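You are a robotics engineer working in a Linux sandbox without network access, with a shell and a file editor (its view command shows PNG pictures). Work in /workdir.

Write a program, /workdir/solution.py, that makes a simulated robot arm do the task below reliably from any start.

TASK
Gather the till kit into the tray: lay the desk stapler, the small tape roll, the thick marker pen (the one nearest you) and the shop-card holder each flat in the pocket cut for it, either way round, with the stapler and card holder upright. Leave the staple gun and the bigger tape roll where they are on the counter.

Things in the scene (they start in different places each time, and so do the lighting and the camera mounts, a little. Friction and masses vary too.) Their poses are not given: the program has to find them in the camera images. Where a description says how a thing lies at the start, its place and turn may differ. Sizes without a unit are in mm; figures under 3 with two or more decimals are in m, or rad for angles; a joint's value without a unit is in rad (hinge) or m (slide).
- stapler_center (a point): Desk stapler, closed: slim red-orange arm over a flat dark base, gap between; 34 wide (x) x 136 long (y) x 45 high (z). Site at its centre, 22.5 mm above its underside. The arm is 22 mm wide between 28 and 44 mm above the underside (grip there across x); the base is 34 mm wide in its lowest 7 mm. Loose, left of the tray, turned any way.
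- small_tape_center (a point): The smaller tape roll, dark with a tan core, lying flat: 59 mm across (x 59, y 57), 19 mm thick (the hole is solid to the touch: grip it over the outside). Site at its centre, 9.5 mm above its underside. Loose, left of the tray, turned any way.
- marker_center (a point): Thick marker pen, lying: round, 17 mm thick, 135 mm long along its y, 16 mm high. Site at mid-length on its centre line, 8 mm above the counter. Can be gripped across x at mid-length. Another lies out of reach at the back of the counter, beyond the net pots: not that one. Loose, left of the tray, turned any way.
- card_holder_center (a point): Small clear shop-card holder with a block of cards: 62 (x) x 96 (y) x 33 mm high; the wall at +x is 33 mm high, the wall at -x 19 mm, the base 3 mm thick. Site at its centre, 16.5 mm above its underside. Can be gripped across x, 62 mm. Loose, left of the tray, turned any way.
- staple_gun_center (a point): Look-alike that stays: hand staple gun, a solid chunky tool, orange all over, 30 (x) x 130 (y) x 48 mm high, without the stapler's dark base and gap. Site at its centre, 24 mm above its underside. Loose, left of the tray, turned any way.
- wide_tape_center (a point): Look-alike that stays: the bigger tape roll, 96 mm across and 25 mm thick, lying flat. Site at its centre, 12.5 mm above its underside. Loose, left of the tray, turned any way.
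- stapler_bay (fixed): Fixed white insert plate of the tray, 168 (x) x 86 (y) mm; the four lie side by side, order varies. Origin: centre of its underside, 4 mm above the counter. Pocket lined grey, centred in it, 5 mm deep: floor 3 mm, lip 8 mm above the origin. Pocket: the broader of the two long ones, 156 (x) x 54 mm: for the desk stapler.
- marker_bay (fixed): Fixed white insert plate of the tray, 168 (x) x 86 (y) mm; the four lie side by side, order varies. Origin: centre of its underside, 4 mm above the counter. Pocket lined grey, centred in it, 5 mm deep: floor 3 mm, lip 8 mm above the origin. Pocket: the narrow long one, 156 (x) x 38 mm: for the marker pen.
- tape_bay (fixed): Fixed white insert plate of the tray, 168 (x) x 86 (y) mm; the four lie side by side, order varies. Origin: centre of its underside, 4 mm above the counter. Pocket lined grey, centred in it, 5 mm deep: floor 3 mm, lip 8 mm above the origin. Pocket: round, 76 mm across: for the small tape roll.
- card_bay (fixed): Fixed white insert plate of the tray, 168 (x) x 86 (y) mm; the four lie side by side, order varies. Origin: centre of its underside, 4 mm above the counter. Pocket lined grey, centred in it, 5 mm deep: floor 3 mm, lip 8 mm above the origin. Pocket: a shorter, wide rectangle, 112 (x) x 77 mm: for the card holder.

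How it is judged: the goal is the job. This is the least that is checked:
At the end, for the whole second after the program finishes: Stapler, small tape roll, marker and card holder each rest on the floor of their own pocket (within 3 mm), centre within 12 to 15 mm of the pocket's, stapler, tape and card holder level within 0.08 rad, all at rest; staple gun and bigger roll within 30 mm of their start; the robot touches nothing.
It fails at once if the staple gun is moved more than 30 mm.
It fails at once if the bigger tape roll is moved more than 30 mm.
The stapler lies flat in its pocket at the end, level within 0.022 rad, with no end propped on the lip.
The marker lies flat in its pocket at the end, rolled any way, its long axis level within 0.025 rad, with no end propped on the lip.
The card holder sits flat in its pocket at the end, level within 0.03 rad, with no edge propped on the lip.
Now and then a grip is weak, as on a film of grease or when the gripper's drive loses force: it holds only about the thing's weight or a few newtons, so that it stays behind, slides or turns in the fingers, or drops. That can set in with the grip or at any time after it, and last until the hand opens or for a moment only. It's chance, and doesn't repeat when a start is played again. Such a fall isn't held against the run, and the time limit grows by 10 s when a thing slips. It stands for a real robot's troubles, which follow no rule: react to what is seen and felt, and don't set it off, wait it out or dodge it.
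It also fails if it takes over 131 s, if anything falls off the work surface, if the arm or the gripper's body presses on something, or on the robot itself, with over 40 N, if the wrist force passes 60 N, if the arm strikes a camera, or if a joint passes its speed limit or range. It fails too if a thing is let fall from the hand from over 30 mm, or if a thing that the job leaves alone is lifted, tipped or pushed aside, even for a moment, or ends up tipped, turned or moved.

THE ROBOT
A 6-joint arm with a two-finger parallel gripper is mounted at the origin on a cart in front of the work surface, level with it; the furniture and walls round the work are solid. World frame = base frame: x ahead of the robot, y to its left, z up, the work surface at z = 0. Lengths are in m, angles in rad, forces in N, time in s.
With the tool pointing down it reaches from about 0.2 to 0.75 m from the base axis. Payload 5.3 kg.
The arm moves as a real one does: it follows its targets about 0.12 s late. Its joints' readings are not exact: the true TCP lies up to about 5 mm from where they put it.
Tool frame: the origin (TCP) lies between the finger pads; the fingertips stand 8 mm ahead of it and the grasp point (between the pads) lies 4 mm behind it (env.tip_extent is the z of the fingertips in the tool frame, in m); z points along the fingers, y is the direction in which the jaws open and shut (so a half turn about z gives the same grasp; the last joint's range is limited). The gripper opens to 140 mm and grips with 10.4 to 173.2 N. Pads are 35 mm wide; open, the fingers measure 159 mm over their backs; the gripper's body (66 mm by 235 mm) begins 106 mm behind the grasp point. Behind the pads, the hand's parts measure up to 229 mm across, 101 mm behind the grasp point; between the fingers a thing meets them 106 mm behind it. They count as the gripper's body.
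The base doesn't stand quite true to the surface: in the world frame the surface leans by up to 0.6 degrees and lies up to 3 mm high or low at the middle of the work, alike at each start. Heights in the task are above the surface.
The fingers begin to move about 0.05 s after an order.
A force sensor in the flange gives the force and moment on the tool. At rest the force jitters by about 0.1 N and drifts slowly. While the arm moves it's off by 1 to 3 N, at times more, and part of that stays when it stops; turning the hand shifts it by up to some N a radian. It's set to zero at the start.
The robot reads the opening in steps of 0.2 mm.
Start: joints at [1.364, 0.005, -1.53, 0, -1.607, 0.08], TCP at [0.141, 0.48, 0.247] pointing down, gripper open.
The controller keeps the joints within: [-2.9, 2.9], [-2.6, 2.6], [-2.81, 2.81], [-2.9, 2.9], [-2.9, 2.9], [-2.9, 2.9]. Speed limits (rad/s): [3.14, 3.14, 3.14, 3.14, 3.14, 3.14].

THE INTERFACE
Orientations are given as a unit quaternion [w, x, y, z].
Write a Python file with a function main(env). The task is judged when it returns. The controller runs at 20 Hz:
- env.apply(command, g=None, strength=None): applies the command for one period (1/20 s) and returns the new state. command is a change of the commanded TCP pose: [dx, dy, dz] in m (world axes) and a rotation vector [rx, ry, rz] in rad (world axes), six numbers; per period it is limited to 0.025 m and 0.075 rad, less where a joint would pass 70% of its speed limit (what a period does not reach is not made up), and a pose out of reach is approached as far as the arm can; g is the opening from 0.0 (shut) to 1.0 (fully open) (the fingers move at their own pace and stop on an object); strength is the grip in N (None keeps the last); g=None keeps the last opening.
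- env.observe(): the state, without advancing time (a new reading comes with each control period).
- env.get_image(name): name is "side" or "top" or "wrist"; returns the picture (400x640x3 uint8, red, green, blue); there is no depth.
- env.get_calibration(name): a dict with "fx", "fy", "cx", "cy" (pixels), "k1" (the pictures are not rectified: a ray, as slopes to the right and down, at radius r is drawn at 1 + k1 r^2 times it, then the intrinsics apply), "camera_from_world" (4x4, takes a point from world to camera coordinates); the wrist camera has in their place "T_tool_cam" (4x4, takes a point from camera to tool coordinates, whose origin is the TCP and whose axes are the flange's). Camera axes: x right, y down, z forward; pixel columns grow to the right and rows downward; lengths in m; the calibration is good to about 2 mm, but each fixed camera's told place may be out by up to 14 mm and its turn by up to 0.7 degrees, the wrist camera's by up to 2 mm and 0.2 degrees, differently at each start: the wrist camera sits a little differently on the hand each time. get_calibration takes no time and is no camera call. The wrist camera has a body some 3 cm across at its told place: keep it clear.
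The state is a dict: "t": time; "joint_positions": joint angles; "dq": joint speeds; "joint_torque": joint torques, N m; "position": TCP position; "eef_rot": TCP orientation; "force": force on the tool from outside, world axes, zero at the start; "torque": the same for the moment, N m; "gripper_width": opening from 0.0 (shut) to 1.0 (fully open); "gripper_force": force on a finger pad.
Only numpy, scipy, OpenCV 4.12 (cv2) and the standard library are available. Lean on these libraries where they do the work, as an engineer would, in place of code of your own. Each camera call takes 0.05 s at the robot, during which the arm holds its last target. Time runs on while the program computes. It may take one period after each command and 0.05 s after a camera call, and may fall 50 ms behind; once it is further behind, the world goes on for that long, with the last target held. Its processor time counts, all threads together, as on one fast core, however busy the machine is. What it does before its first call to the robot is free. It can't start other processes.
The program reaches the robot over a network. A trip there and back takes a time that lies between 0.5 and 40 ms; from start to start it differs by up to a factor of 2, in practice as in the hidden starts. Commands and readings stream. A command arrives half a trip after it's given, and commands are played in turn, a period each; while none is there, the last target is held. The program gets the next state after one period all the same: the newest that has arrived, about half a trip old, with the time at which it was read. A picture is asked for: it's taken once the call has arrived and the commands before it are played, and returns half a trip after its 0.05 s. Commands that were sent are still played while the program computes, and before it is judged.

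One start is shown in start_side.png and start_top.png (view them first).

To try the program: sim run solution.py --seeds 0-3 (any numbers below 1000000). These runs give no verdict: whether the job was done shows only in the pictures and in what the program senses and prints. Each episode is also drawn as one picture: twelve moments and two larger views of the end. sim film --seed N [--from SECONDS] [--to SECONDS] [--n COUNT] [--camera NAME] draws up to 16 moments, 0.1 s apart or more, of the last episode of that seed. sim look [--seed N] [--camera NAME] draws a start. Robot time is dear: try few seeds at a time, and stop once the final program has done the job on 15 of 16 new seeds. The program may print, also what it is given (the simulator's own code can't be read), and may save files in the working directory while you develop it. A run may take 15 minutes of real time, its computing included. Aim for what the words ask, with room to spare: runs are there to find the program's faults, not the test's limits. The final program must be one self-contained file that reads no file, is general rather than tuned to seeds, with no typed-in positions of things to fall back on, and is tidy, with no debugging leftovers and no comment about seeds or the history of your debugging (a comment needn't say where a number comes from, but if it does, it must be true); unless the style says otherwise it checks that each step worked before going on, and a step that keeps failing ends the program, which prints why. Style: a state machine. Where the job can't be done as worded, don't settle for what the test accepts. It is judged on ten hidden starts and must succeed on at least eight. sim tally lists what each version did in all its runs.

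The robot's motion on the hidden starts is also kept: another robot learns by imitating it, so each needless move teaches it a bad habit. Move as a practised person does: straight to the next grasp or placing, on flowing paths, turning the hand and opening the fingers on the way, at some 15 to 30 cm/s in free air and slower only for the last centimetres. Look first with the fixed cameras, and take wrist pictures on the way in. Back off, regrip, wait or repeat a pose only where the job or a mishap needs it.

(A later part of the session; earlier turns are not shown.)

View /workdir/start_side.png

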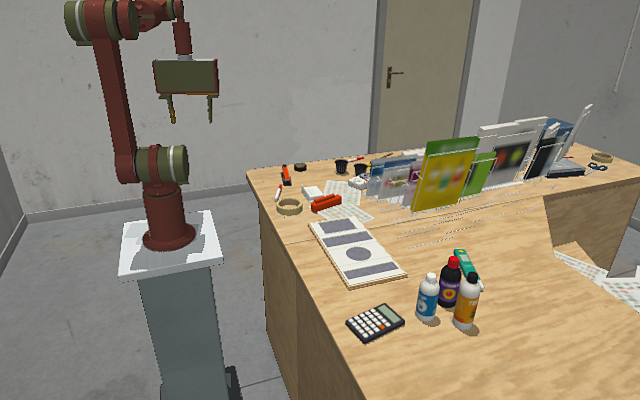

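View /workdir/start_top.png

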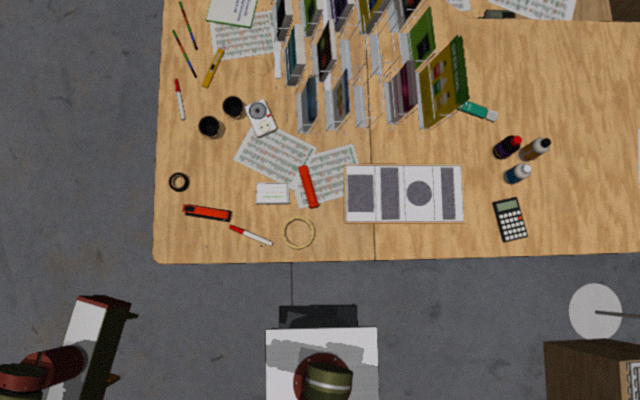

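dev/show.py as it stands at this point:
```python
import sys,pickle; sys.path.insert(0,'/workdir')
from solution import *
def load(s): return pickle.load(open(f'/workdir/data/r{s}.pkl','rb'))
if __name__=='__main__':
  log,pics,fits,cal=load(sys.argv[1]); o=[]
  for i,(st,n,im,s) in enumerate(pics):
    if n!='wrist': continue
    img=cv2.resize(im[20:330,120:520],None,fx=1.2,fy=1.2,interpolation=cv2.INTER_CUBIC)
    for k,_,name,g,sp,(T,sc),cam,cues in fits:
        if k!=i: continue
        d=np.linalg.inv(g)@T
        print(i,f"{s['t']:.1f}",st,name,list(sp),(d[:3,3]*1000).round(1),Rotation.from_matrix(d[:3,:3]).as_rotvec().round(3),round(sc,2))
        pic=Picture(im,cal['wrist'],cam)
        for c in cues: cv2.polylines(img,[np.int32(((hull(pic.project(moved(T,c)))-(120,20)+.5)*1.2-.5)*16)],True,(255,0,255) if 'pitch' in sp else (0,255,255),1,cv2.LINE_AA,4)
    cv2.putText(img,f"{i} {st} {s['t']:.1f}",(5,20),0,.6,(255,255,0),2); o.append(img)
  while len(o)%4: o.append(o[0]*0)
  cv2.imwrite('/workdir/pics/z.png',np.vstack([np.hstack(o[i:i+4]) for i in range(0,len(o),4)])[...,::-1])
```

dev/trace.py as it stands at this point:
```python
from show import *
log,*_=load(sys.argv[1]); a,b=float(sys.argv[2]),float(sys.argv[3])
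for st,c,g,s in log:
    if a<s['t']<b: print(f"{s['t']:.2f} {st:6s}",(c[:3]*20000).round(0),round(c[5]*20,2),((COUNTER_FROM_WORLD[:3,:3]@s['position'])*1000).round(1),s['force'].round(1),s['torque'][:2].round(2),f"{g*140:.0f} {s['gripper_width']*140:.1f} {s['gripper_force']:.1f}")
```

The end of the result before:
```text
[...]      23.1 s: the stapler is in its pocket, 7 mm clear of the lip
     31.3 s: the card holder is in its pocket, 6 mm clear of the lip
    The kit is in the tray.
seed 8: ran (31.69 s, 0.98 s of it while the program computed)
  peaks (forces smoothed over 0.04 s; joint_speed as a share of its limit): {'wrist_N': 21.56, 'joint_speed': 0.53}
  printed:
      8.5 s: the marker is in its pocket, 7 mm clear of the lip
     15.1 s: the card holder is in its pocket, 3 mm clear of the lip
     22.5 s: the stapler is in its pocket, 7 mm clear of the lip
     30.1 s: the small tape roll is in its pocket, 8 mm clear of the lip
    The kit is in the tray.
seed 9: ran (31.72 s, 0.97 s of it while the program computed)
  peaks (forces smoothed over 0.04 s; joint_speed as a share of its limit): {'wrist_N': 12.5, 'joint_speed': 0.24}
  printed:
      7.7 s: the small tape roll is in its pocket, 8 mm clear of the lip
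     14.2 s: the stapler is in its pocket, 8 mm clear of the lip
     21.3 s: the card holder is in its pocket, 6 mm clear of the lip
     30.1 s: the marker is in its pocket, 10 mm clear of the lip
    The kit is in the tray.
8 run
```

```bash
cd /workdir/dev; cat > stat.py <<'E'
from show import *
for sd in sys.argv[1:]:
    log,pics,fits,cal=load(sd); print('seed',sd)
    t=np.array([l[3]['t'] for l in log]); F=np.array([l[3]['force'] for l in log]); dq=np.array([abs(l[3]['dq']).max() for l in log])
    z=np.array([(COUNTER_FROM_WORLD[:3,:3]@l[3]['position'])[2]*1000 for l in log]); out=[]
    for i in range(1,len(log)-8):
        if log[i][0]=='carry' and log[i-1][0]=='grip': out.append(f"[t{t[i]:.1f} grip z{z[i]:.1f} w{log[i][3]['gripper_width']*140:.1f} F{(F[i+1]-F[i-7]).round(0)}")
        if log[i][0]=='check' and log[i-1][0]=='place': out[-1]+=f" | t{t[i]:.1f} put z{z[i]:.1f} Fz{F[i-8:i,2].max()-F[i+2,2]:.1f}]"
    print('\n'.join(out)); print(' dq',dq.max().round(2),t[dq.argmax()],log[dq.argmax()][0],'gaps',[(round(a,1),round(b,2)) for a,b in zip(t.tolist(),np.diff(t).tolist()) if b>.16])
E
mv stat.py stats.py; python3 stats.py 2 3 4 5 6 7 8 9; python3 show.py 8
```

View /workdir/pics/z.png

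```text
seed 2
[t4.6 grip z30.9 w21.4 F[ 1. -0.  1.] | t7.1 put z41.6 Fz25.8]
[t11.5 grip z15.9 w55.3 F[-0.  0.  2.] | t14.8 put z23.5 Fz-0.2]
[t18.0 grip z17.0 w61.8 F[0. 0. 2.] | t21.4 put z25.1 Fz-0.1]
[t26.3 grip z13.5 w15.2 F[-1. -0.  3.] | t29.9 put z21.7 Fz-0.0]
 dq 1.5 16.2083 reach gaps []
seed 3
[t4.7 grip z13.5 w15.2 F[ 1. -0.  3.] | t7.9 put z21.6 Fz-0.0]
[t12.0 grip z15.9 w55.6 F[-0.  0.  2.] | t14.5 put z23.6 Fz-0.0]
[t18.5 grip z31.0 w21.4 F[0. 0. 3.] | t22.1 put z38.9 Fz0.2]
[t26.4 grip z17.0 w61.8 F[ 0. -0.  4.] | t30.5 put z25.1 Fz0.3]
 dq 1.31 24.1417 reach gaps []
seed 4
[t4.5 grip z16.9 w61.8 F[0. 0. 2.] | t7.3 put z24.6 Fz0.2]
[t10.5 grip z15.8 w55.6 F[-0. -1.  5.] | t13.3 put z23.6 Fz0.2]
[t16.9 grip z13.4 w15.2 F[ 0. -0.  2.] | t20.3 put z21.7 Fz-0.3]
[t24.9 grip z31.2 w21.4 F[-1. -0.  4.] | t28.6 put z39.2 Fz-0.0]
 dq 1.24 26.4333 carry gaps []
seed 5
[t4.6 grip z31.0 w21.4 F[ 1. -1.  4.] | t7.3 put z38.8 Fz-0.5]
[t10.7 grip z16.8 w61.8 F[-1.  1.  5.] | t13.7 put z24.8 Fz0.1]
[t17.6 grip z15.9 w55.6 F[-0.  0.  1.] | t21.6 put z23.9 Fz0.3]
[t26.2 grip z13.9 w14.4 F[-4.  0. 31.] | t30.0 put z21.9 Fz0.2]
 dq 0.85 6.1083 carry gaps []
seed 6
[t4.4 grip z30.9 w21.4 F[0. 0. 2.] | t7.7 put z38.6 Fz0.1]
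[t12.0 grip z16.0 w55.6 F[-0.  0.  2.] | t15.4 put z23.6 Fz0.0]
[t19.6 grip z13.4 w14.9 F[ 0. -0.  4.] | t22.8 put z21.6 Fz0.2]
[t26.4 grip z16.9 w61.8 F[0. 0. 2.] | t30.3 put z24.9 Fz-0.2]
 dq 0.6 27.775 carry gaps []
seed 7
[t4.9 grip z13.5 w15.2 F[ 0. -0.  3.] | t7.3 put z21.7 Fz0.2]
[t11.6 grip z16.0 w55.6 F[1. 0. 2.] | t15.0 put z23.9 Fz0.2]
[t18.5 grip z30.8 w21.4 F[-0.  0.  2.] | t22.4 put z38.9 Fz-0.0]
[t26.9 grip z16.9 w61.8 F[-0. -0. -0.] | t30.6 put z25.0 Fz0.1]
 dq 1.03 28.55 carry gaps []
seed 8
[t4.9 grip z13.5 w15.2 F[ 0. -0.  3.] | t7.8 put z21.6 Fz0.3]
[t11.7 grip z17.0 w61.8 F[ 1. -1.  5.] | t14.4 put z25.0 Fz-0.0]
[t18.6 grip z30.9 w21.4 F[-0.  0.  3.] | t21.8 put z38.8 Fz-0.3]
[t26.1 grip z16.0 w55.3 F[0. 0. 3.] | t29.4 put z25.6 Fz23.0]
 dq 1.66 12.5333 carry gaps []
seed 9
[t4.7 grip z15.9 w55.6 F[ 0. -1.  3.] | t7.0 put z23.6 Fz0.1]
[t10.7 grip z31.0 w21.4 F[-0.  0.  2.] | t13.5 put z38.8 Fz0.5]
[t17.1 grip z16.9 w61.8 F[-0. -0.  2.] | t20.6 put z26.6 Fz15.0]
[t25.4 grip z13.5 w14.9 F[1. 1. 8.] | t29.4 put z21.9 Fz0.3]
 dq 0.74 15.6667 reach gaps []
1 3.5 reach marker ['x', 'y', 'yaw'] [-3.2 -2.   0. ] [0.    0.    0.004] 0.66
2 6.8 carry marker ['x', 'y'] [-4.4 -1.   0. ] [-0. -0. -0.] 0.61
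2 6.8 carry marker ['x', 'z', 'pitch'] [0. 0. 0.] [-0. -0. -0.] 0.61
2 6.8 carry tray ['x', 'y', 'yaw'] [0.5 3.8 0. ] [ 0.     0.    -0.001] 0.56
3 8.5 check tray ['x', 'y', 'yaw'] [ 0.2 -2.2  0. ] [ 0.     0.    -0.003] 0.66
3 8.5 check marker ['x', 'y', 'yaw'] [4.3 0.2 0. ] [ 0.  0. -0.] 0.67
4 10.3 reach card holder ['x', 'y', 'yaw'] [4.2 0.6 0. ] [ 0.     0.    -0.006] 0.61
4 10.3 reach card holder ['x', 'y', 'yaw'] [-4.2 -0.6  0. ] [ 0.     0.    -0.006] 0.48
5 13.3 carry card holder ['x', 'y'] [-2.6  1.2  0. ] [ 0.  0. -0.] 0.59
5 13.3 carry card holder ['x', 'z', 'pitch'] [-0. -0.  0.] [ 0.     0.021 -0.   ] 0.59
5 13.3 carry tray ['x', 'y', 'yaw'] [-0.5 -1.9  0. ] [0.    0.    0.008] 0.47
6 15.1 check tray ['x', 'y', 'yaw'] [0.2 3.7 0. ] [ 0.     0.    -0.006] 0.54
6 15.1 check card holder ['x', 'y', 'yaw'] [0.2 0.2 0. ] [ 0.    0.   -0.01] 0.61
7 17.4 reach stapler ['x', 'y', 'yaw'] [0.6 1.1 0. ] [ 0.     0.    -0.008] 0.84
8 20.7 carry stapler ['x', 'y'] [ 0.2  0.6 -0. ] [ 0.  0. -0.] 0.87
8 20.7 carry stapler ['x', 'z', 'pitch'] [-0.9  0.   1.1] [ 0.     0.024 -0.   ] 0.87
8 20.7 carry tray ['x', 'y', 'yaw'] [ 1.  -1.2  0. ] [ 0.     0.    -0.006] 0.5
9 22.4 check tray ['x', 'y', 'yaw'] [-1.3 -1.3  0. ] [0.    0.    0.011] 0.49
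9 22.4 check stapler ['x', 'y', 'yaw'] [0.7 0.2 0. ] [ 0.     0.    -0.004] 0.82
10 24.8 reach small tape roll ['x', 'y', 'yaw'] [-1.4  1.1  0. ] [0. 0. 0.] 0.86
11 28.3 carry small tape roll ['x', 'y'] [0.6 0.6 0. ] [0. 0. 0.] 0.72
11 28.3 carry small tape roll ['x', 'z', 'pitch'] [-1.7  0.  -4. ] [-0.    -0.053  0.   ] 0.86
11 28.3 carry tray ['x', 'y', 'yaw'] [-0.   0.2  0. ] [ 0.     0.    -0.004] 0.46
12 30.0 check tray ['x', 'y', 'yaw'] [0.5 0.  0. ] [ 0.     0.    -0.003] 0.51
12 30.0 check small tape roll ['x', 'y', 'yaw'] [-1.   0.2  0. ] [ 0.  0. -0.] 0.82
```

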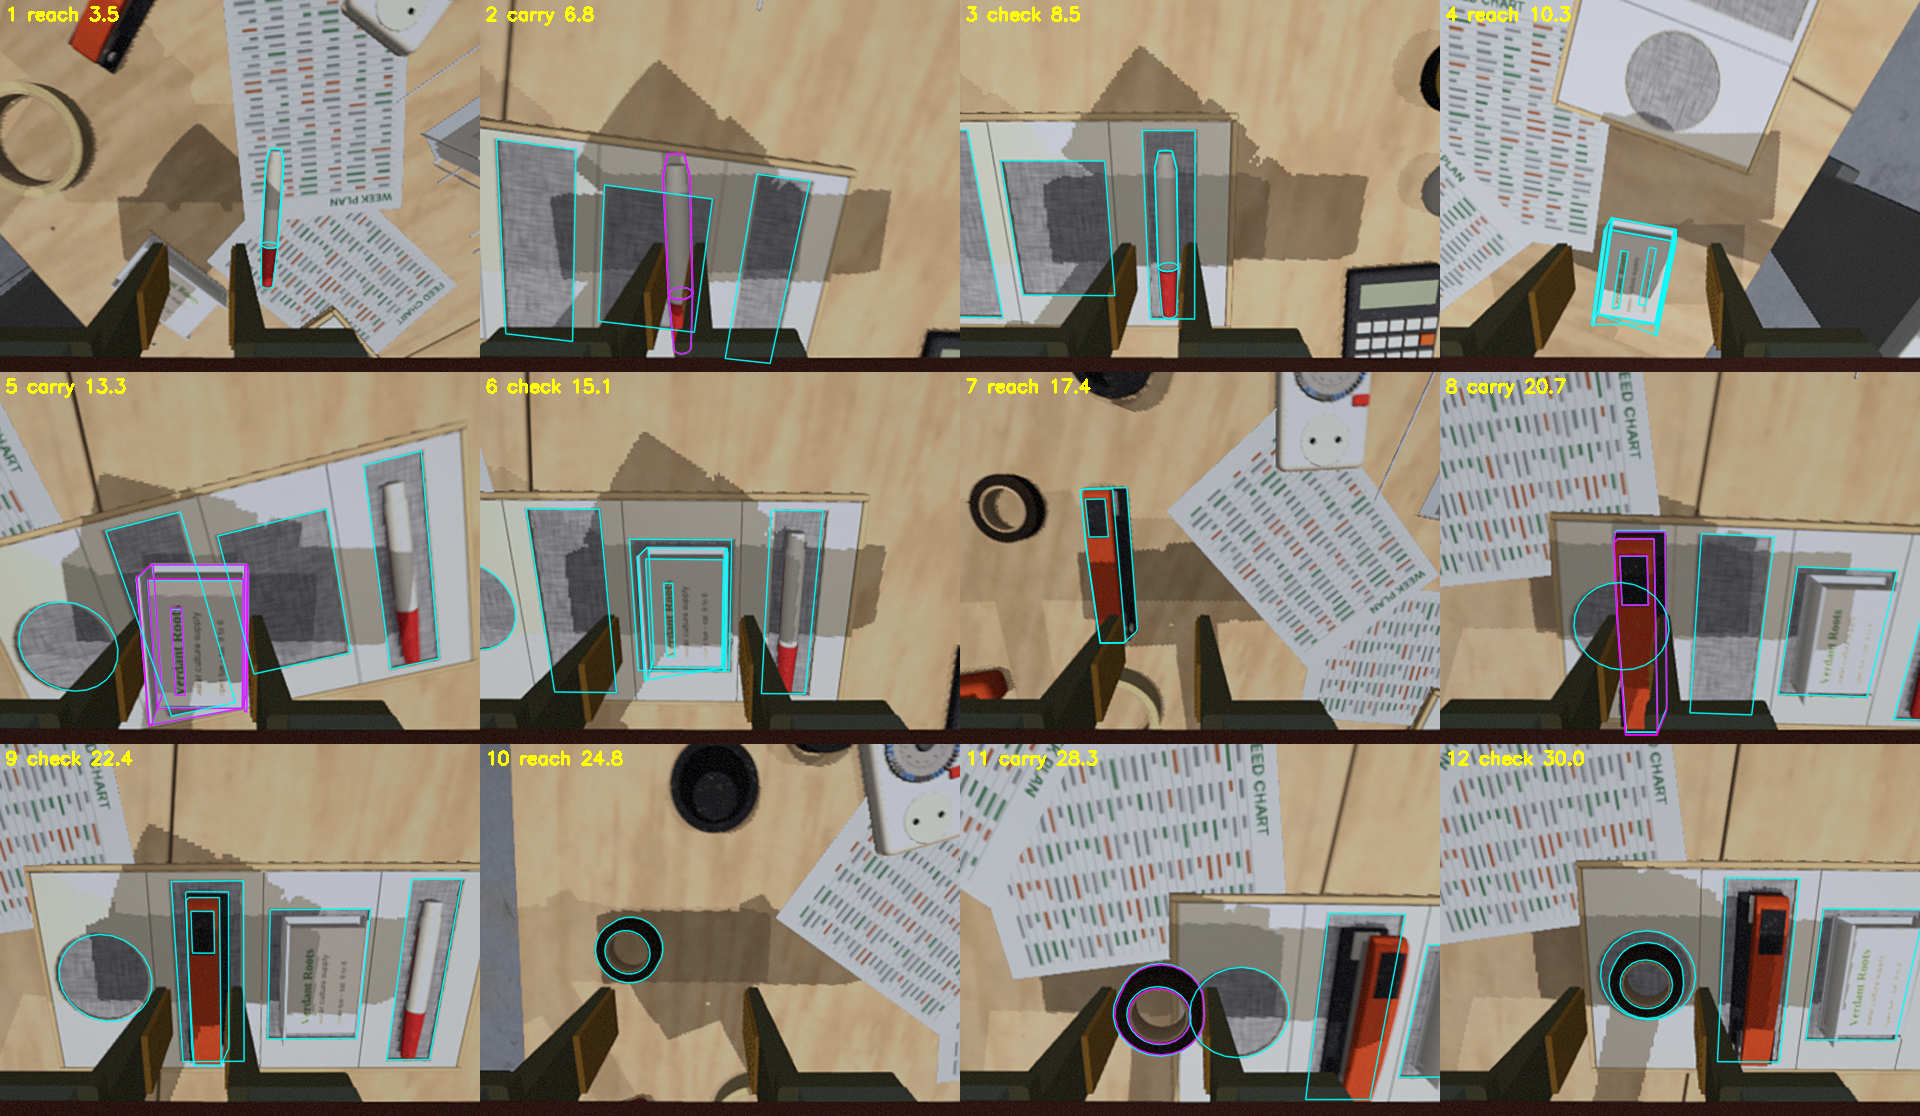

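```bash
cd /workdir/dev; cat > tm.py <<'E'
from show import *
for sd in sys.argv[1:]:
    log,pics,fits,cal=load(sd); t=np.array([l[3]['t'] for l in log]); p=np.array([l[3]['position'] for l in log])
    ch=np.array([f[5][0][:2,3] for f in fits if f[1]=='check' and f[2]=='tray']); m=ch.mean(0); print(sd,'check spread',((ch-m)*1000).round(1).tolist())
    for f in fits:
        if f[1]=='carry' and f[2]=='tray':
            b=pics[f[0]][3]; i=np.searchsorted(t,b['t']-.01)-1; dt=b['t']-t[i]; v=(b['position']-p[i])[:2]/dt; e=f[5][0][:2,3]-m
            print(f"    dt {dt:.3f} v {np.linalg.norm(v):.2f} err {(e*1000).round(1)} ms {e@v/(v@v)*1000:.0f}")
    for a,b in zip(fits,fits[1:]):
        if 'pitch' in b[4]:
            d=np.linalg.inv(a[3])@a[5][0]; e=np.linalg.inv(b[3])@b[5][0]; print('        ',a[2][:7],(d[:2,3]*1000).round(1),f"{a[5][1]:.2f} {b[5][1]:.2f}",(e[:3,3]*1000).round(1),Rotation.from_matrix(e[:3,:3]).as_rotvec()[1].round(2))
E
python3 tm.py 2 3 4 5 6 7 8 9; python3 trace.py 5 25.6 26.8; python3 trace.py 2 4.4 7.3 | cut -c1-130
```

```text
2 check spread [[0.1, -0.3], [-0.1, 0.3], [-0.0, -0.8], [0.1, 0.8]]
    dt 0.100 v 0.27 err [ 0.3 -0.3] ms 1
    dt 0.092 v 0.27 err [-0.1  2. ] ms -7
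    dt 0.100 v 0.27 err [ 0.1 -0.3] ms 1
    dt 0.092 v 0.28 err [-0.4  2.4] ms -9
         stapler [ 0.6 -0.9] 0.88 0.89 [-1.1  0.   1.6] 0.03
         small t [-0.2 -0.2] 0.70 0.85 [-1.6  0.  -4.6] -0.05
         card ho [ 0.8 -0.4] 0.60 0.61 [-0.3  0.  -0.7] -0.07
         marker [-1.6  0. ] 0.69 0.71 [-0.4  0.  -0.5] 0.04
3 check spread [[0.0, 0.2], [0.0, -0.1], [0.0, -0.3], [-0.0, 0.2]]
    dt 0.092 v 0.27 err [-0.6  4.6] ms -17
    dt 0.100 v 0.27 err [-0.   0.7] ms -2
    dt 0.092 v 0.27 err [0.2 2. ] ms -8
    dt 0.100 v 0.27 err [-0.5 -0.8] ms 3
         marker [-0.4  0.8] 0.85 0.85 [ 1.4  0.  -2. ] -0.08
         small t [1.6 0.4] 0.78 0.85 [ 0.5  0.  -1. ] -0.07
         stapler [-0.2 -0.2] 0.76 0.82 [ 0.9 -0.   3.2] -0.03
         card ho [-0.   0.8] 0.64 0.64 [-1.3 -0.  -3.1] 0.1
4 check spread [[0.9, 1.5], [-0.1, 0.4], [-0.5, -1.5], [-0.3, -0.5]]
    dt 0.092 v 0.27 err [1.6 4.2] ms -15
    dt 0.100 v 0.27 err [0.  1.2] ms -4
    dt 0.092 v 0.27 err [-0.4  2. ] ms -7
    dt 0.100 v 0.27 err [-0.2  0. ] ms -0
         card ho [ 0.2 -0.6] 0.56 0.56 [-0.2  0.  -0.5] 0.02
         small t [ 0.8 -0. ] 0.72 0.86 [-1.6 -0.  -4.1] -0.05
         marker [2.2 0. ] 0.85 0.85 [ 0.  -0.  -2.5] -0.04
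         stapler [-0.9 -0.2] 0.81 0.83 [0.6 0.  0.5] -0.04
5 check spread [[-0.2, 0.7], [0.0, 0.5], [0.1, -1.0], [0.1, -0.2]]
    dt 0.083 v 0.13 err [1.  2.6] ms -17
    dt 0.083 v 0.27 err [-0.8  2.5] ms -10
    dt 0.083 v 0.27 err [-0.9  2.4] ms -9
    dt 0.092 v 0.27 err [-0.1 -0.2] ms 1
         stapler [-1.3  0.4] 0.74 0.81 [ 1.7 -0.   2.1] -0.04
         card ho [ 2.  -0.6] 0.61 0.62 [ 0.2  0.  -1.5] 0.01
         small t [-0.8 -0.2] 0.72 0.88 [-0.9  0.  -3.5] -0.07
         marker [1.4 0.2] 0.63 0.67 [-2.3  0.  -0.7] 0.1
6 check spread [[-0.1, 0.5], [0.2, 1.4], [0.2, -2.8], [-0.3, 0.9]]
    dt 0.083 v 0.26 err [-0.1 -3.3] ms 13
    dt 0.083 v 0.27 err [-0.3 -2.8] ms 10
    dt 0.083 v 0.26 err [ 0.4 -0.4] ms 1
    dt 0.075 v 0.27 err [-0.5  3. ] ms -11
         stapler [-1.9  0.4] 0.74 0.83 [ 1.3 -0.   4.8] -0.04
         small t [0.2 0. ] 0.89 0.90 [-0.4  0.  -1. ] -0.02
         marker [0.6 0. ] 0.84 0.84 [ 0.2  0.  -1.5] -0.03
         card ho [ 1.4 -0.2] 0.59 0.59 [-0.   0.   0.5] -0.0
7 check spread [[0.2, -0.3], [0.5, 0.3], [-0.6, 0.1], [-0.1, -0.0]]
    dt 0.083 v 0.27 err [0.2 1.4] ms -5
    dt 0.083 v 0.27 err [-0.3  2.1] ms -8
    dt 0.092 v 0.26 err [-1.1  2.7] ms -11
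    dt 0.092 v 0.26 err [-0.2 -0.5] ms 2
         marker [ 2.2 -0.6] 0.71 0.71 [ 0.4 -0.  -0.5] -0.01
         small t [0.2 0. ] 0.59 0.65 [ 0.5 -0.  -0.7] -0.09
         stapler [0.2 0.6] 0.86 0.86 [1.9 0.  0. ] -0.03
         card ho [ 1.4 -1.6] 0.60 0.60 [ 0.4  0.  -1. ] -0.0
8 check spread [[0.2, -0.2], [-0.2, 1.6], [-0.2, -0.9], [0.2, -0.6]]
    dt 0.092 v 0.27 err [-0.3  2. ] ms -7
    dt 0.100 v 0.26 err [-0.  -2.1] ms 8
    dt 0.092 v 0.27 err [0.9 0.5] ms -3
    dt 0.100 v 0.26 err [-0.3 -0.6] ms 3
         marker [-4.4 -1. ] 0.61 0.61 [0. 0. 0.] -0.0
         card ho [-2.6  1.2] 0.59 0.59 [-0. -0.  0.] 0.02
         stapler [0.2 0.6] 0.87 0.87 [-0.9  0.   1.1] 0.02
         small t [0.6 0.6] 0.72 0.86 [-1.7  0.  -4. ] -0.05
9 check spread [[0.2, -0.5], [-0.0, -1.3], [-0.2, 0.9], [0.1, 0.9]]
    dt 0.083 v 0.27 err [ 0.  -1.8] ms 7
    dt 0.075 v 0.27 err [0.5 1.1] ms -4
    dt 0.075 v 0.27 err [-0.4  2.9] ms -11
    dt 0.075 v 0.27 err [0.3 1.2] ms -5
         small t [-1.6 -0.4] 0.82 0.83 [-0.8  0.  -1.5] 0.0
         stapler [-1.3 -0.6] 0.72 0.73 [-0.9  0.  -0.6] 0.02
         card ho [ 1. -0.] 0.51 0.53 [ 2.  -0.  -5.1] -0.0
         marker [-2.2 -0.4] 0.66 0.67 [ 0.1  0.  -1.5] -0.02
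25.63 reach  [  0.   0. -40.] 0.0 [652.7 297.7  27.5] [ 4.4 -2.8 -1.4] [-0.21 -0.26] 40 40.4 0.0
25.68 reach  [  0.   0. -24.] 0.0 [652.5 297.5  22.2] [ 4.8 -2.4 -1. ] [-0.18 -0.26] 40 40.4 0.0
25.73 reach  [  0.   0. -10.] 0.0 [652.3 297.4  18.5] [ 3.9 -2.8 -0.8] [-0.2  -0.23] 40 40.4 0.0
25.78 reach  [ 0.  0. -1.] 0.0 [652.4 297.   16.1] [ 4.1 -3.4 -0.7] [-0.24 -0.24] 40 40.4 0.0
25.83 reach  [0. 0. 0.] 0.0 [652.4 296.7  14.7] [ 3.9 -3.1 -0.4] [-0.2  -0.25] 40 40.4 0.0
25.88 reach  [0. 0. 0.] 0.0 [652.5 296.6  14.1] [ 3.9 -3.   0.2] [-0.21 -0.25] 40 40.4 0.0
25.93 grip   [0. 0. 0.] 0.0 [652.5 296.6  13.8] [ 3.8 -2.8  0.1] [-0.2  -0.24] 0 40.4 0.0
25.98 grip   [0. 0. 0.] 0.0 [652.6 296.6  13.6] [ 4.3 -3.   0.3] [-0.21 -0.26] 0 39.4 0.0
26.03 grip   [0. 0. 0.] 0.0 [652.6 296.6  13.5] [ 4.  -2.8  0.4] [-0.19 -0.25] 0 30.3 0.0
26.08 grip   [0. 0. 0.] 0.0 [652.5 296.5  13.4] [ 4.  -2.5  0.2] [-0.18 -0.25] 0 17.6 0.0
26.13 grip   [0. 0. 0.] 0.0 [652.8 296.6  13.8] [ 1.2 -1.7 28.7] [-0.23  1.36] 0 14.4 25.8
26.18 carry  [-0. -0.  5.] 0.0 [652.8 296.6  13.9] [-0.2 -2.9 31.1] [-0.19  1.09] 0 14.4 26.4
26.23 carry  [-0. -0. 32.] 0.0 [652.8 296.6  13.9] [-0.2 -3.  30.6] [-0.24  1.1 ] 0 14.4 26.3
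26.28 carry  [-0. -1. 76.] 0.0 [652.8 296.6  13.9] [-0.2 -3.3 30.2] [-0.26  1.12] 0 14.4 26.3
26.33 carry  [ -0.  -1. 125.] 0.0 [652.8 296.6  13.9] [-0.2 -3.3 30.2] [-0.27  1.11] 0 14.4 26.3
26.38 carry  [ -0.  -2. 169.] 0.0 [652.8 296.6  14. ] [ 0.8 -3.7 20.5] [-0.43  0.84] 0 14.4 24.2
26.43 carry  [ -0.  -2. 195.] 0.0 [652.1 296.3  14.5] [ 5.2 -2.1 -2.5] [-0.11 -0.4 ] 0 14.4 20.1
26.48 carry  [ -1.  -6. 200.] 0.0 [650.2 295.3  17. ] [ 3.9 -3.1 -4.6] [-0.24 -0.24] 0 14.4 20.1
26.53 carry  [ -5. -26. 196.] 0.02 [648.9 294.7  23.5] [ 3.8 -3.6 -4.1] [-0.31 -0.2 ] 0 14.4 20.1
26.58 carry  [-11. -58. 172.] 0.04 [649.  294.9  33.1] [ 4.3 -2.4 -1.8] [-0.22 -0.28] 0 14.4 20.1
26.63 carry  [-19. -98. 129.] 0.08 [649.4 295.1  43.3] [ 4.9 -2.3 -0.6] [-0.16 -0.33] 0 14.4 20.1
26.68 carry  [ -28. -143.   80.] 0.11 [649.1 294.9  53.1] [ 4.  -0.3  0.3] [ 0.03 -0.28] 0 14.4 20.1
26.73 carry  [ -36. -187.   34.] 0.15 [648.4 292.7  62.1] [ 4.1 -0.7  0.7] [ 0.04 -0.26] 0 14.4 20.1
26.78 carry  [ -44. -226.    5.] 0.18 [648.5 288.4  70.7] [ 3.  -0.4  0.1] [ 0.05 -0.22] 0 14.4 20.1
4.42 grip   [0. 0. 0.] 0.0 [433.2  22.8  31.1] [-0.7 -1.1  0.6] [-0.03 -0.01] 0 37.8 0.0
4.47 grip   [0. 0. 0.] 0.0 [433.1  22.8  30.9] [-0.5 -0.8  0.5] [-0.04 -0.  ] 0 25.3 0.0
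4.53 grip   [0. 0. 0.] 0.0 [433.2  22.8  30.9] [ 0.4 -1.9  1.5] [-0.24 -0.23] 0 21.4 22.0
4.58 carry  [-0. -0.  8.] 0.0 [433.1  22.8  30.9] [-0.3 -0.7  1.3] [-0.12 -0.06] 0 21.4 22.0
4.62 carry  [-0. -0. 50.] 0.0 [433.1  22.8  30.9] [-0.1 -1.1  1.1] [-0.11 -0.08] 0 21.4 22.0
4.67 carry  [ -0.  -1. 107.] 0.0 [433.1  22.8  30.9] [-0.3 -1.2  1.3] [-0.11 -0.08] 0 21.4 22.0
4.72 carry  [ -0.  -2. 154.] -0.0 [433.1  22.8  30.9] [-0.2 -1.2  1.3] [-0.11 -0.08] 0 21.4 22.0
4.78 carry  [  1.  -8. 162.] -0.01 [432.5  22.7  31. ] [ 2.2 -0.5 -4.6] [ 0.03 -0.29] 0 21.4 22.0
4.83 carry  [  5. -29. 126.] -0.06 [429.7  22.4  33.6] [-2.1 -0.6 -6. ] [-0.05  0.15] 0 21.4 22.0
4.88 carry  [ 12. -62.  69.] -0.13 [428.5  22.3  39.6] [-1.8 -0.5 -3.7] [0.1  0.16] 0 21.4 22.0
4.92 carry  [  21. -103.   19.] -0.22 [429.2  21.9  47.3] [-2.3 -0.2 -1.4] [0.14 0.06] 0 21.4 15.0
4.97 carry  [  30. -148.   -1.] -0.32 [430.8  20.5  54.3] [-1.6  0.3 -1.1] [ 0.17 -0.03] 0 21.4 22.0
5.03 carry  [  39. -192.   -2.] -0.41 [432.6  17.4  59.2] [-1.1  0.9 -0.6] [ 0.22 -0.01] 0 21.4 22.0
5.08 carry  [  47. -231.   -2.] -0.49 [434.3  12.3  62. ] [-0.8  1.6 -2.5] [ 0.26 -0.03] 0 21.4 22.0
5.12 carry  [  52. -259.   -2.] -0.55 [436.2   5.1  64.2] [-1.6  0.4 -2.7] [0.23 0.06] 0 21.4 22.0
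5.17 carry  [  55. -273.   -3.] -0.58 [438.8  -4.1  66.2] [-1.7  0.7 -1.6] [0.19 0.02] 0 21.4 22.0
5.22 carry  [  55. -274.   -3.] -0.59 [441.5 -15.2  67.2] [-1.2  0.5 -2.2] [0.15 0.01] 0 21.4 22.0
5.28 carry  [  55. -274.   -3.] -0.59 [444.1 -27.6  67.8] [-1.   0.1 -1.5] [0.06 0.  ] 0 21.4 22.0
5.33 carry  [  55. -274.   -3.] -0.59 [446.6 -40.8  68. ] [-0.9 -0.4 -2.2] [0.01 0.  ] 0 21.4 22.0
5.38 carry  [  55. -274.   -3.] -0.59 [449.2 -54.3  68.2] [-1.9  0.  -2.6] [-0.01  0.01] 0 21.4 22.0
5.42 carry  [  55. -274.   -3.] -0.59 [451.8 -68.1  68.3] [-1.8 -0.  -2.1] [-0.03  0.02] 0 21.4 22.0
5.47 carry  [  55. -274.   -3.] -0.59 [454.4 -81.8  68.4] [-1.4 -1.2 -2.2] [-0.03  0.01] 0 21.4 22.0
5.53 carry  [  55. -274.   -3.] -0.59 [457.1 -95.6  68.5] [-3.  -0.8 -2.1] [-0.03 -0.  ] 0 21.4 22.0
5.58 carry  [  55. -274.   -3.] -0.59 [ 459.9 -109.3   68.5] [-2.4 -0.  -1.8] [-0.02  0.01] 0 21.4 22.0
5.62 carry  [  55. -274.   -3.] -0.59 [ 462.7 -123.1   68.6] [-1.9 -0.8 -1.6] [-0.03  0.01] 0 21.4 22.0
5.67 carry  [  55. -274.   -3.] -0.59 [ 465.6 -136.9   68.7] [-1.4 -1.3 -2.4] [-0.03  0.02] 0 21.4 22.0
5.72 carry  [  55. -274.   -3.] -0.59 [ 468.6 -150.6   68.7] [-1.2 -1.2 -1.4] [-0.02  0.01] 0 21.4 22.0
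5.78 carry  [  55. -274.   -3.] -0.59 [ 471.8 -164.5   68.8] [-1.7 -1.3 -1.3] [-0.03  0.03] 0 21.4 22.0
5.83 carry  [  55. -274.   -3.] -0.59 [ 474.8 -178.3   68.9] [-1.4 -1.  -1.9] [-0.05 -0.05] 0 21.4 22.0
5.88 carry  [  55. -274.   -3.] -0.59 [ 477.4 -192.    69. ] [-1.8 -1.8 -1.7] [-0.03  0.02] 0 21.4 22.0
5.92 carry  [  53. -265.   -3.] -0.57 [ 480.1 -205.7   69.1] [-2.7 -2.1 -1.5] [-0.03  0.01] 0 21.4 22.0
5.97 carry  [  48. -240.   -2.] -0.51 [ 482.9 -219.5   69.1] [-2.5 -0.7 -2.3] [-0.05  0.01] 0 21.4 22.0
6.12 carry  [  41. -204.   -2.] -0.44 [ 489.9 -254.2   69.1] [-0.9 -5.6 -1.5] [-0.57 -0.16] 0 21.4 22.0
6.17 place  [  32. -161.   -2.] -0.35 [ 490.2 -258.2   68.7] [-2.2  0.8 -1.6] [0.13 0.01] 0 21.4 22.0
6.22 place  [  20. -117.   -1.] -0.26 [ 490.6 -262.9   68.2] [-3.   1.2 -2. ] [0.23 0.11] 0 21.4 22.0
6.28 place  [  7. -76.  -6.] -0.18 [ 492.  -269.6   67.8] [-2.2 -1.8 -2.3] [-0.01 -0.01] 0 21.4 22.0
6.33 place  [ -4. -40. -31.] -0.12 [ 493.5 -276.4   67.4] [-1.8 -1.9 -2. ] [-0.19 -0.07] 0 21.4 22.0
6.38 place  [ -9. -14. -65.] -0.06 [ 494.4 -282.1   66.8] [-1.9 -1.9 -1.6] [-0.24 -0.09] 0 21.4 22.0
6.42 place  [ -8.  -3. -90.] -0.03 [ 494.6 -286.1   65.8] [-1.2 -2.9 -1.1] [-0.27 -0.16] 0 21.4 22.0
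6.47 place  [ -4.  -1. -90.] -0.01 [ 493.5 -288.    63.8] [-1.4 -2.3 -1. ] [-0.24 -0.15] 0 21.4 22.0
6.53 place  [ -1.   0. -68.] -0.0 [ 492.4 -288.8   61.4] [-4.6 -1.  -2.2] [0.04 0.32] 0 21.4 22.0
6.58 place  [  0.   0. -46.] 0.0 [ 493.7 -290.2   58.9] [-1.5 -1.8 -1.3] [-0.12 -0.1 ] 0 21.4 22.0
6.62 place  [  0.   0. -35.] 0.0 [ 494.7 -291.    55.5] [-1.7 -1.9 -1.6] [-0.1  -0.13] 0 21.4 22.0
6.67 place  [  0.   0. -39.] 0.0 [ 494.8 -291.1   51.8] [-2.  -1.3 -2.7] [-0.05 -0.06] 0 21.4 22.0
6.72 place  [  0.   0. -36.] 0.0 [ 494.4 -290.9   48.6] [-1.9 -0.4 -2.6] [-0.02 -0.  ] 0 21.4 22.0
6.78 place  [  0.   0. -24.] 0.0 [ 494.1 -290.8   45.9] [-2.  -0.8 -2.3] [-0.04 -0.  ] 0 21.4 22.0
6.83 place  [  0.   0. -10.] 0.0 [ 493.9 -290.8   43.6] [-1.9 -1.1 -1.6] [-0.05 -0.02] 0 21.4 22.0
6.88 place  [ 0.  0. -1.] 0.0 [ 493.8 -290.6   42.1] [-6.7  3.7 19.2] [0.97 1.03] 0 21.4 22.0
6.92 place  [-0. -1. 83.] 0.0 [ 493.8 -290.7   42.1] [-7.9  5.8 25.6] [1.7  1.33] 36 21.4 22.0
6.97 place  [0. 0. 0.] 0.0 [ 493.9 -290.7   42. ] [-1.6 -0.1  4.2] [ 0.08 -0.14] 36 21.6 0.0
7.03 place  [0. 0. 0.] 0.0 [ 494.1 -290.8   41.6] [-1.4 -0.7  0.9] [-0.03 -0.11] 36 29.1 0.0
7.08 check  [-0. -0.  4.] 0.0 [ 494.1 -290.8   41.6] [-1.9 -1.   0.4] [-0.04 -0.04] 36 33.9 0.0
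7.12 check  [-0. -0. 24.] 0.0 [ 494.  -290.8   41.6] [-2.5 -0.9 -0.1] [-0.03  0.02] 36 35.6 0.0
7.17 check  [-0. -1. 57.] 0.0 [ 494.  -290.8   41.6] [-2.5 -0.7 -0.2] [-0.04  0.01] 36 36.1 0.0
7.22 check  [-0. -1. 96.] 0.0 [ 494.1 -290.8   41.6] [-2.7 -1.   0.1] [-0.05 -0.02] 36 36.3 0.0
7.28 check  [ -0.  -1. 133.] 0.0 [ 493.9 -290.7   41.7] [-0.4 -2.5  1.1] [-0.16 -0.26] 36 36.3 0.0
```

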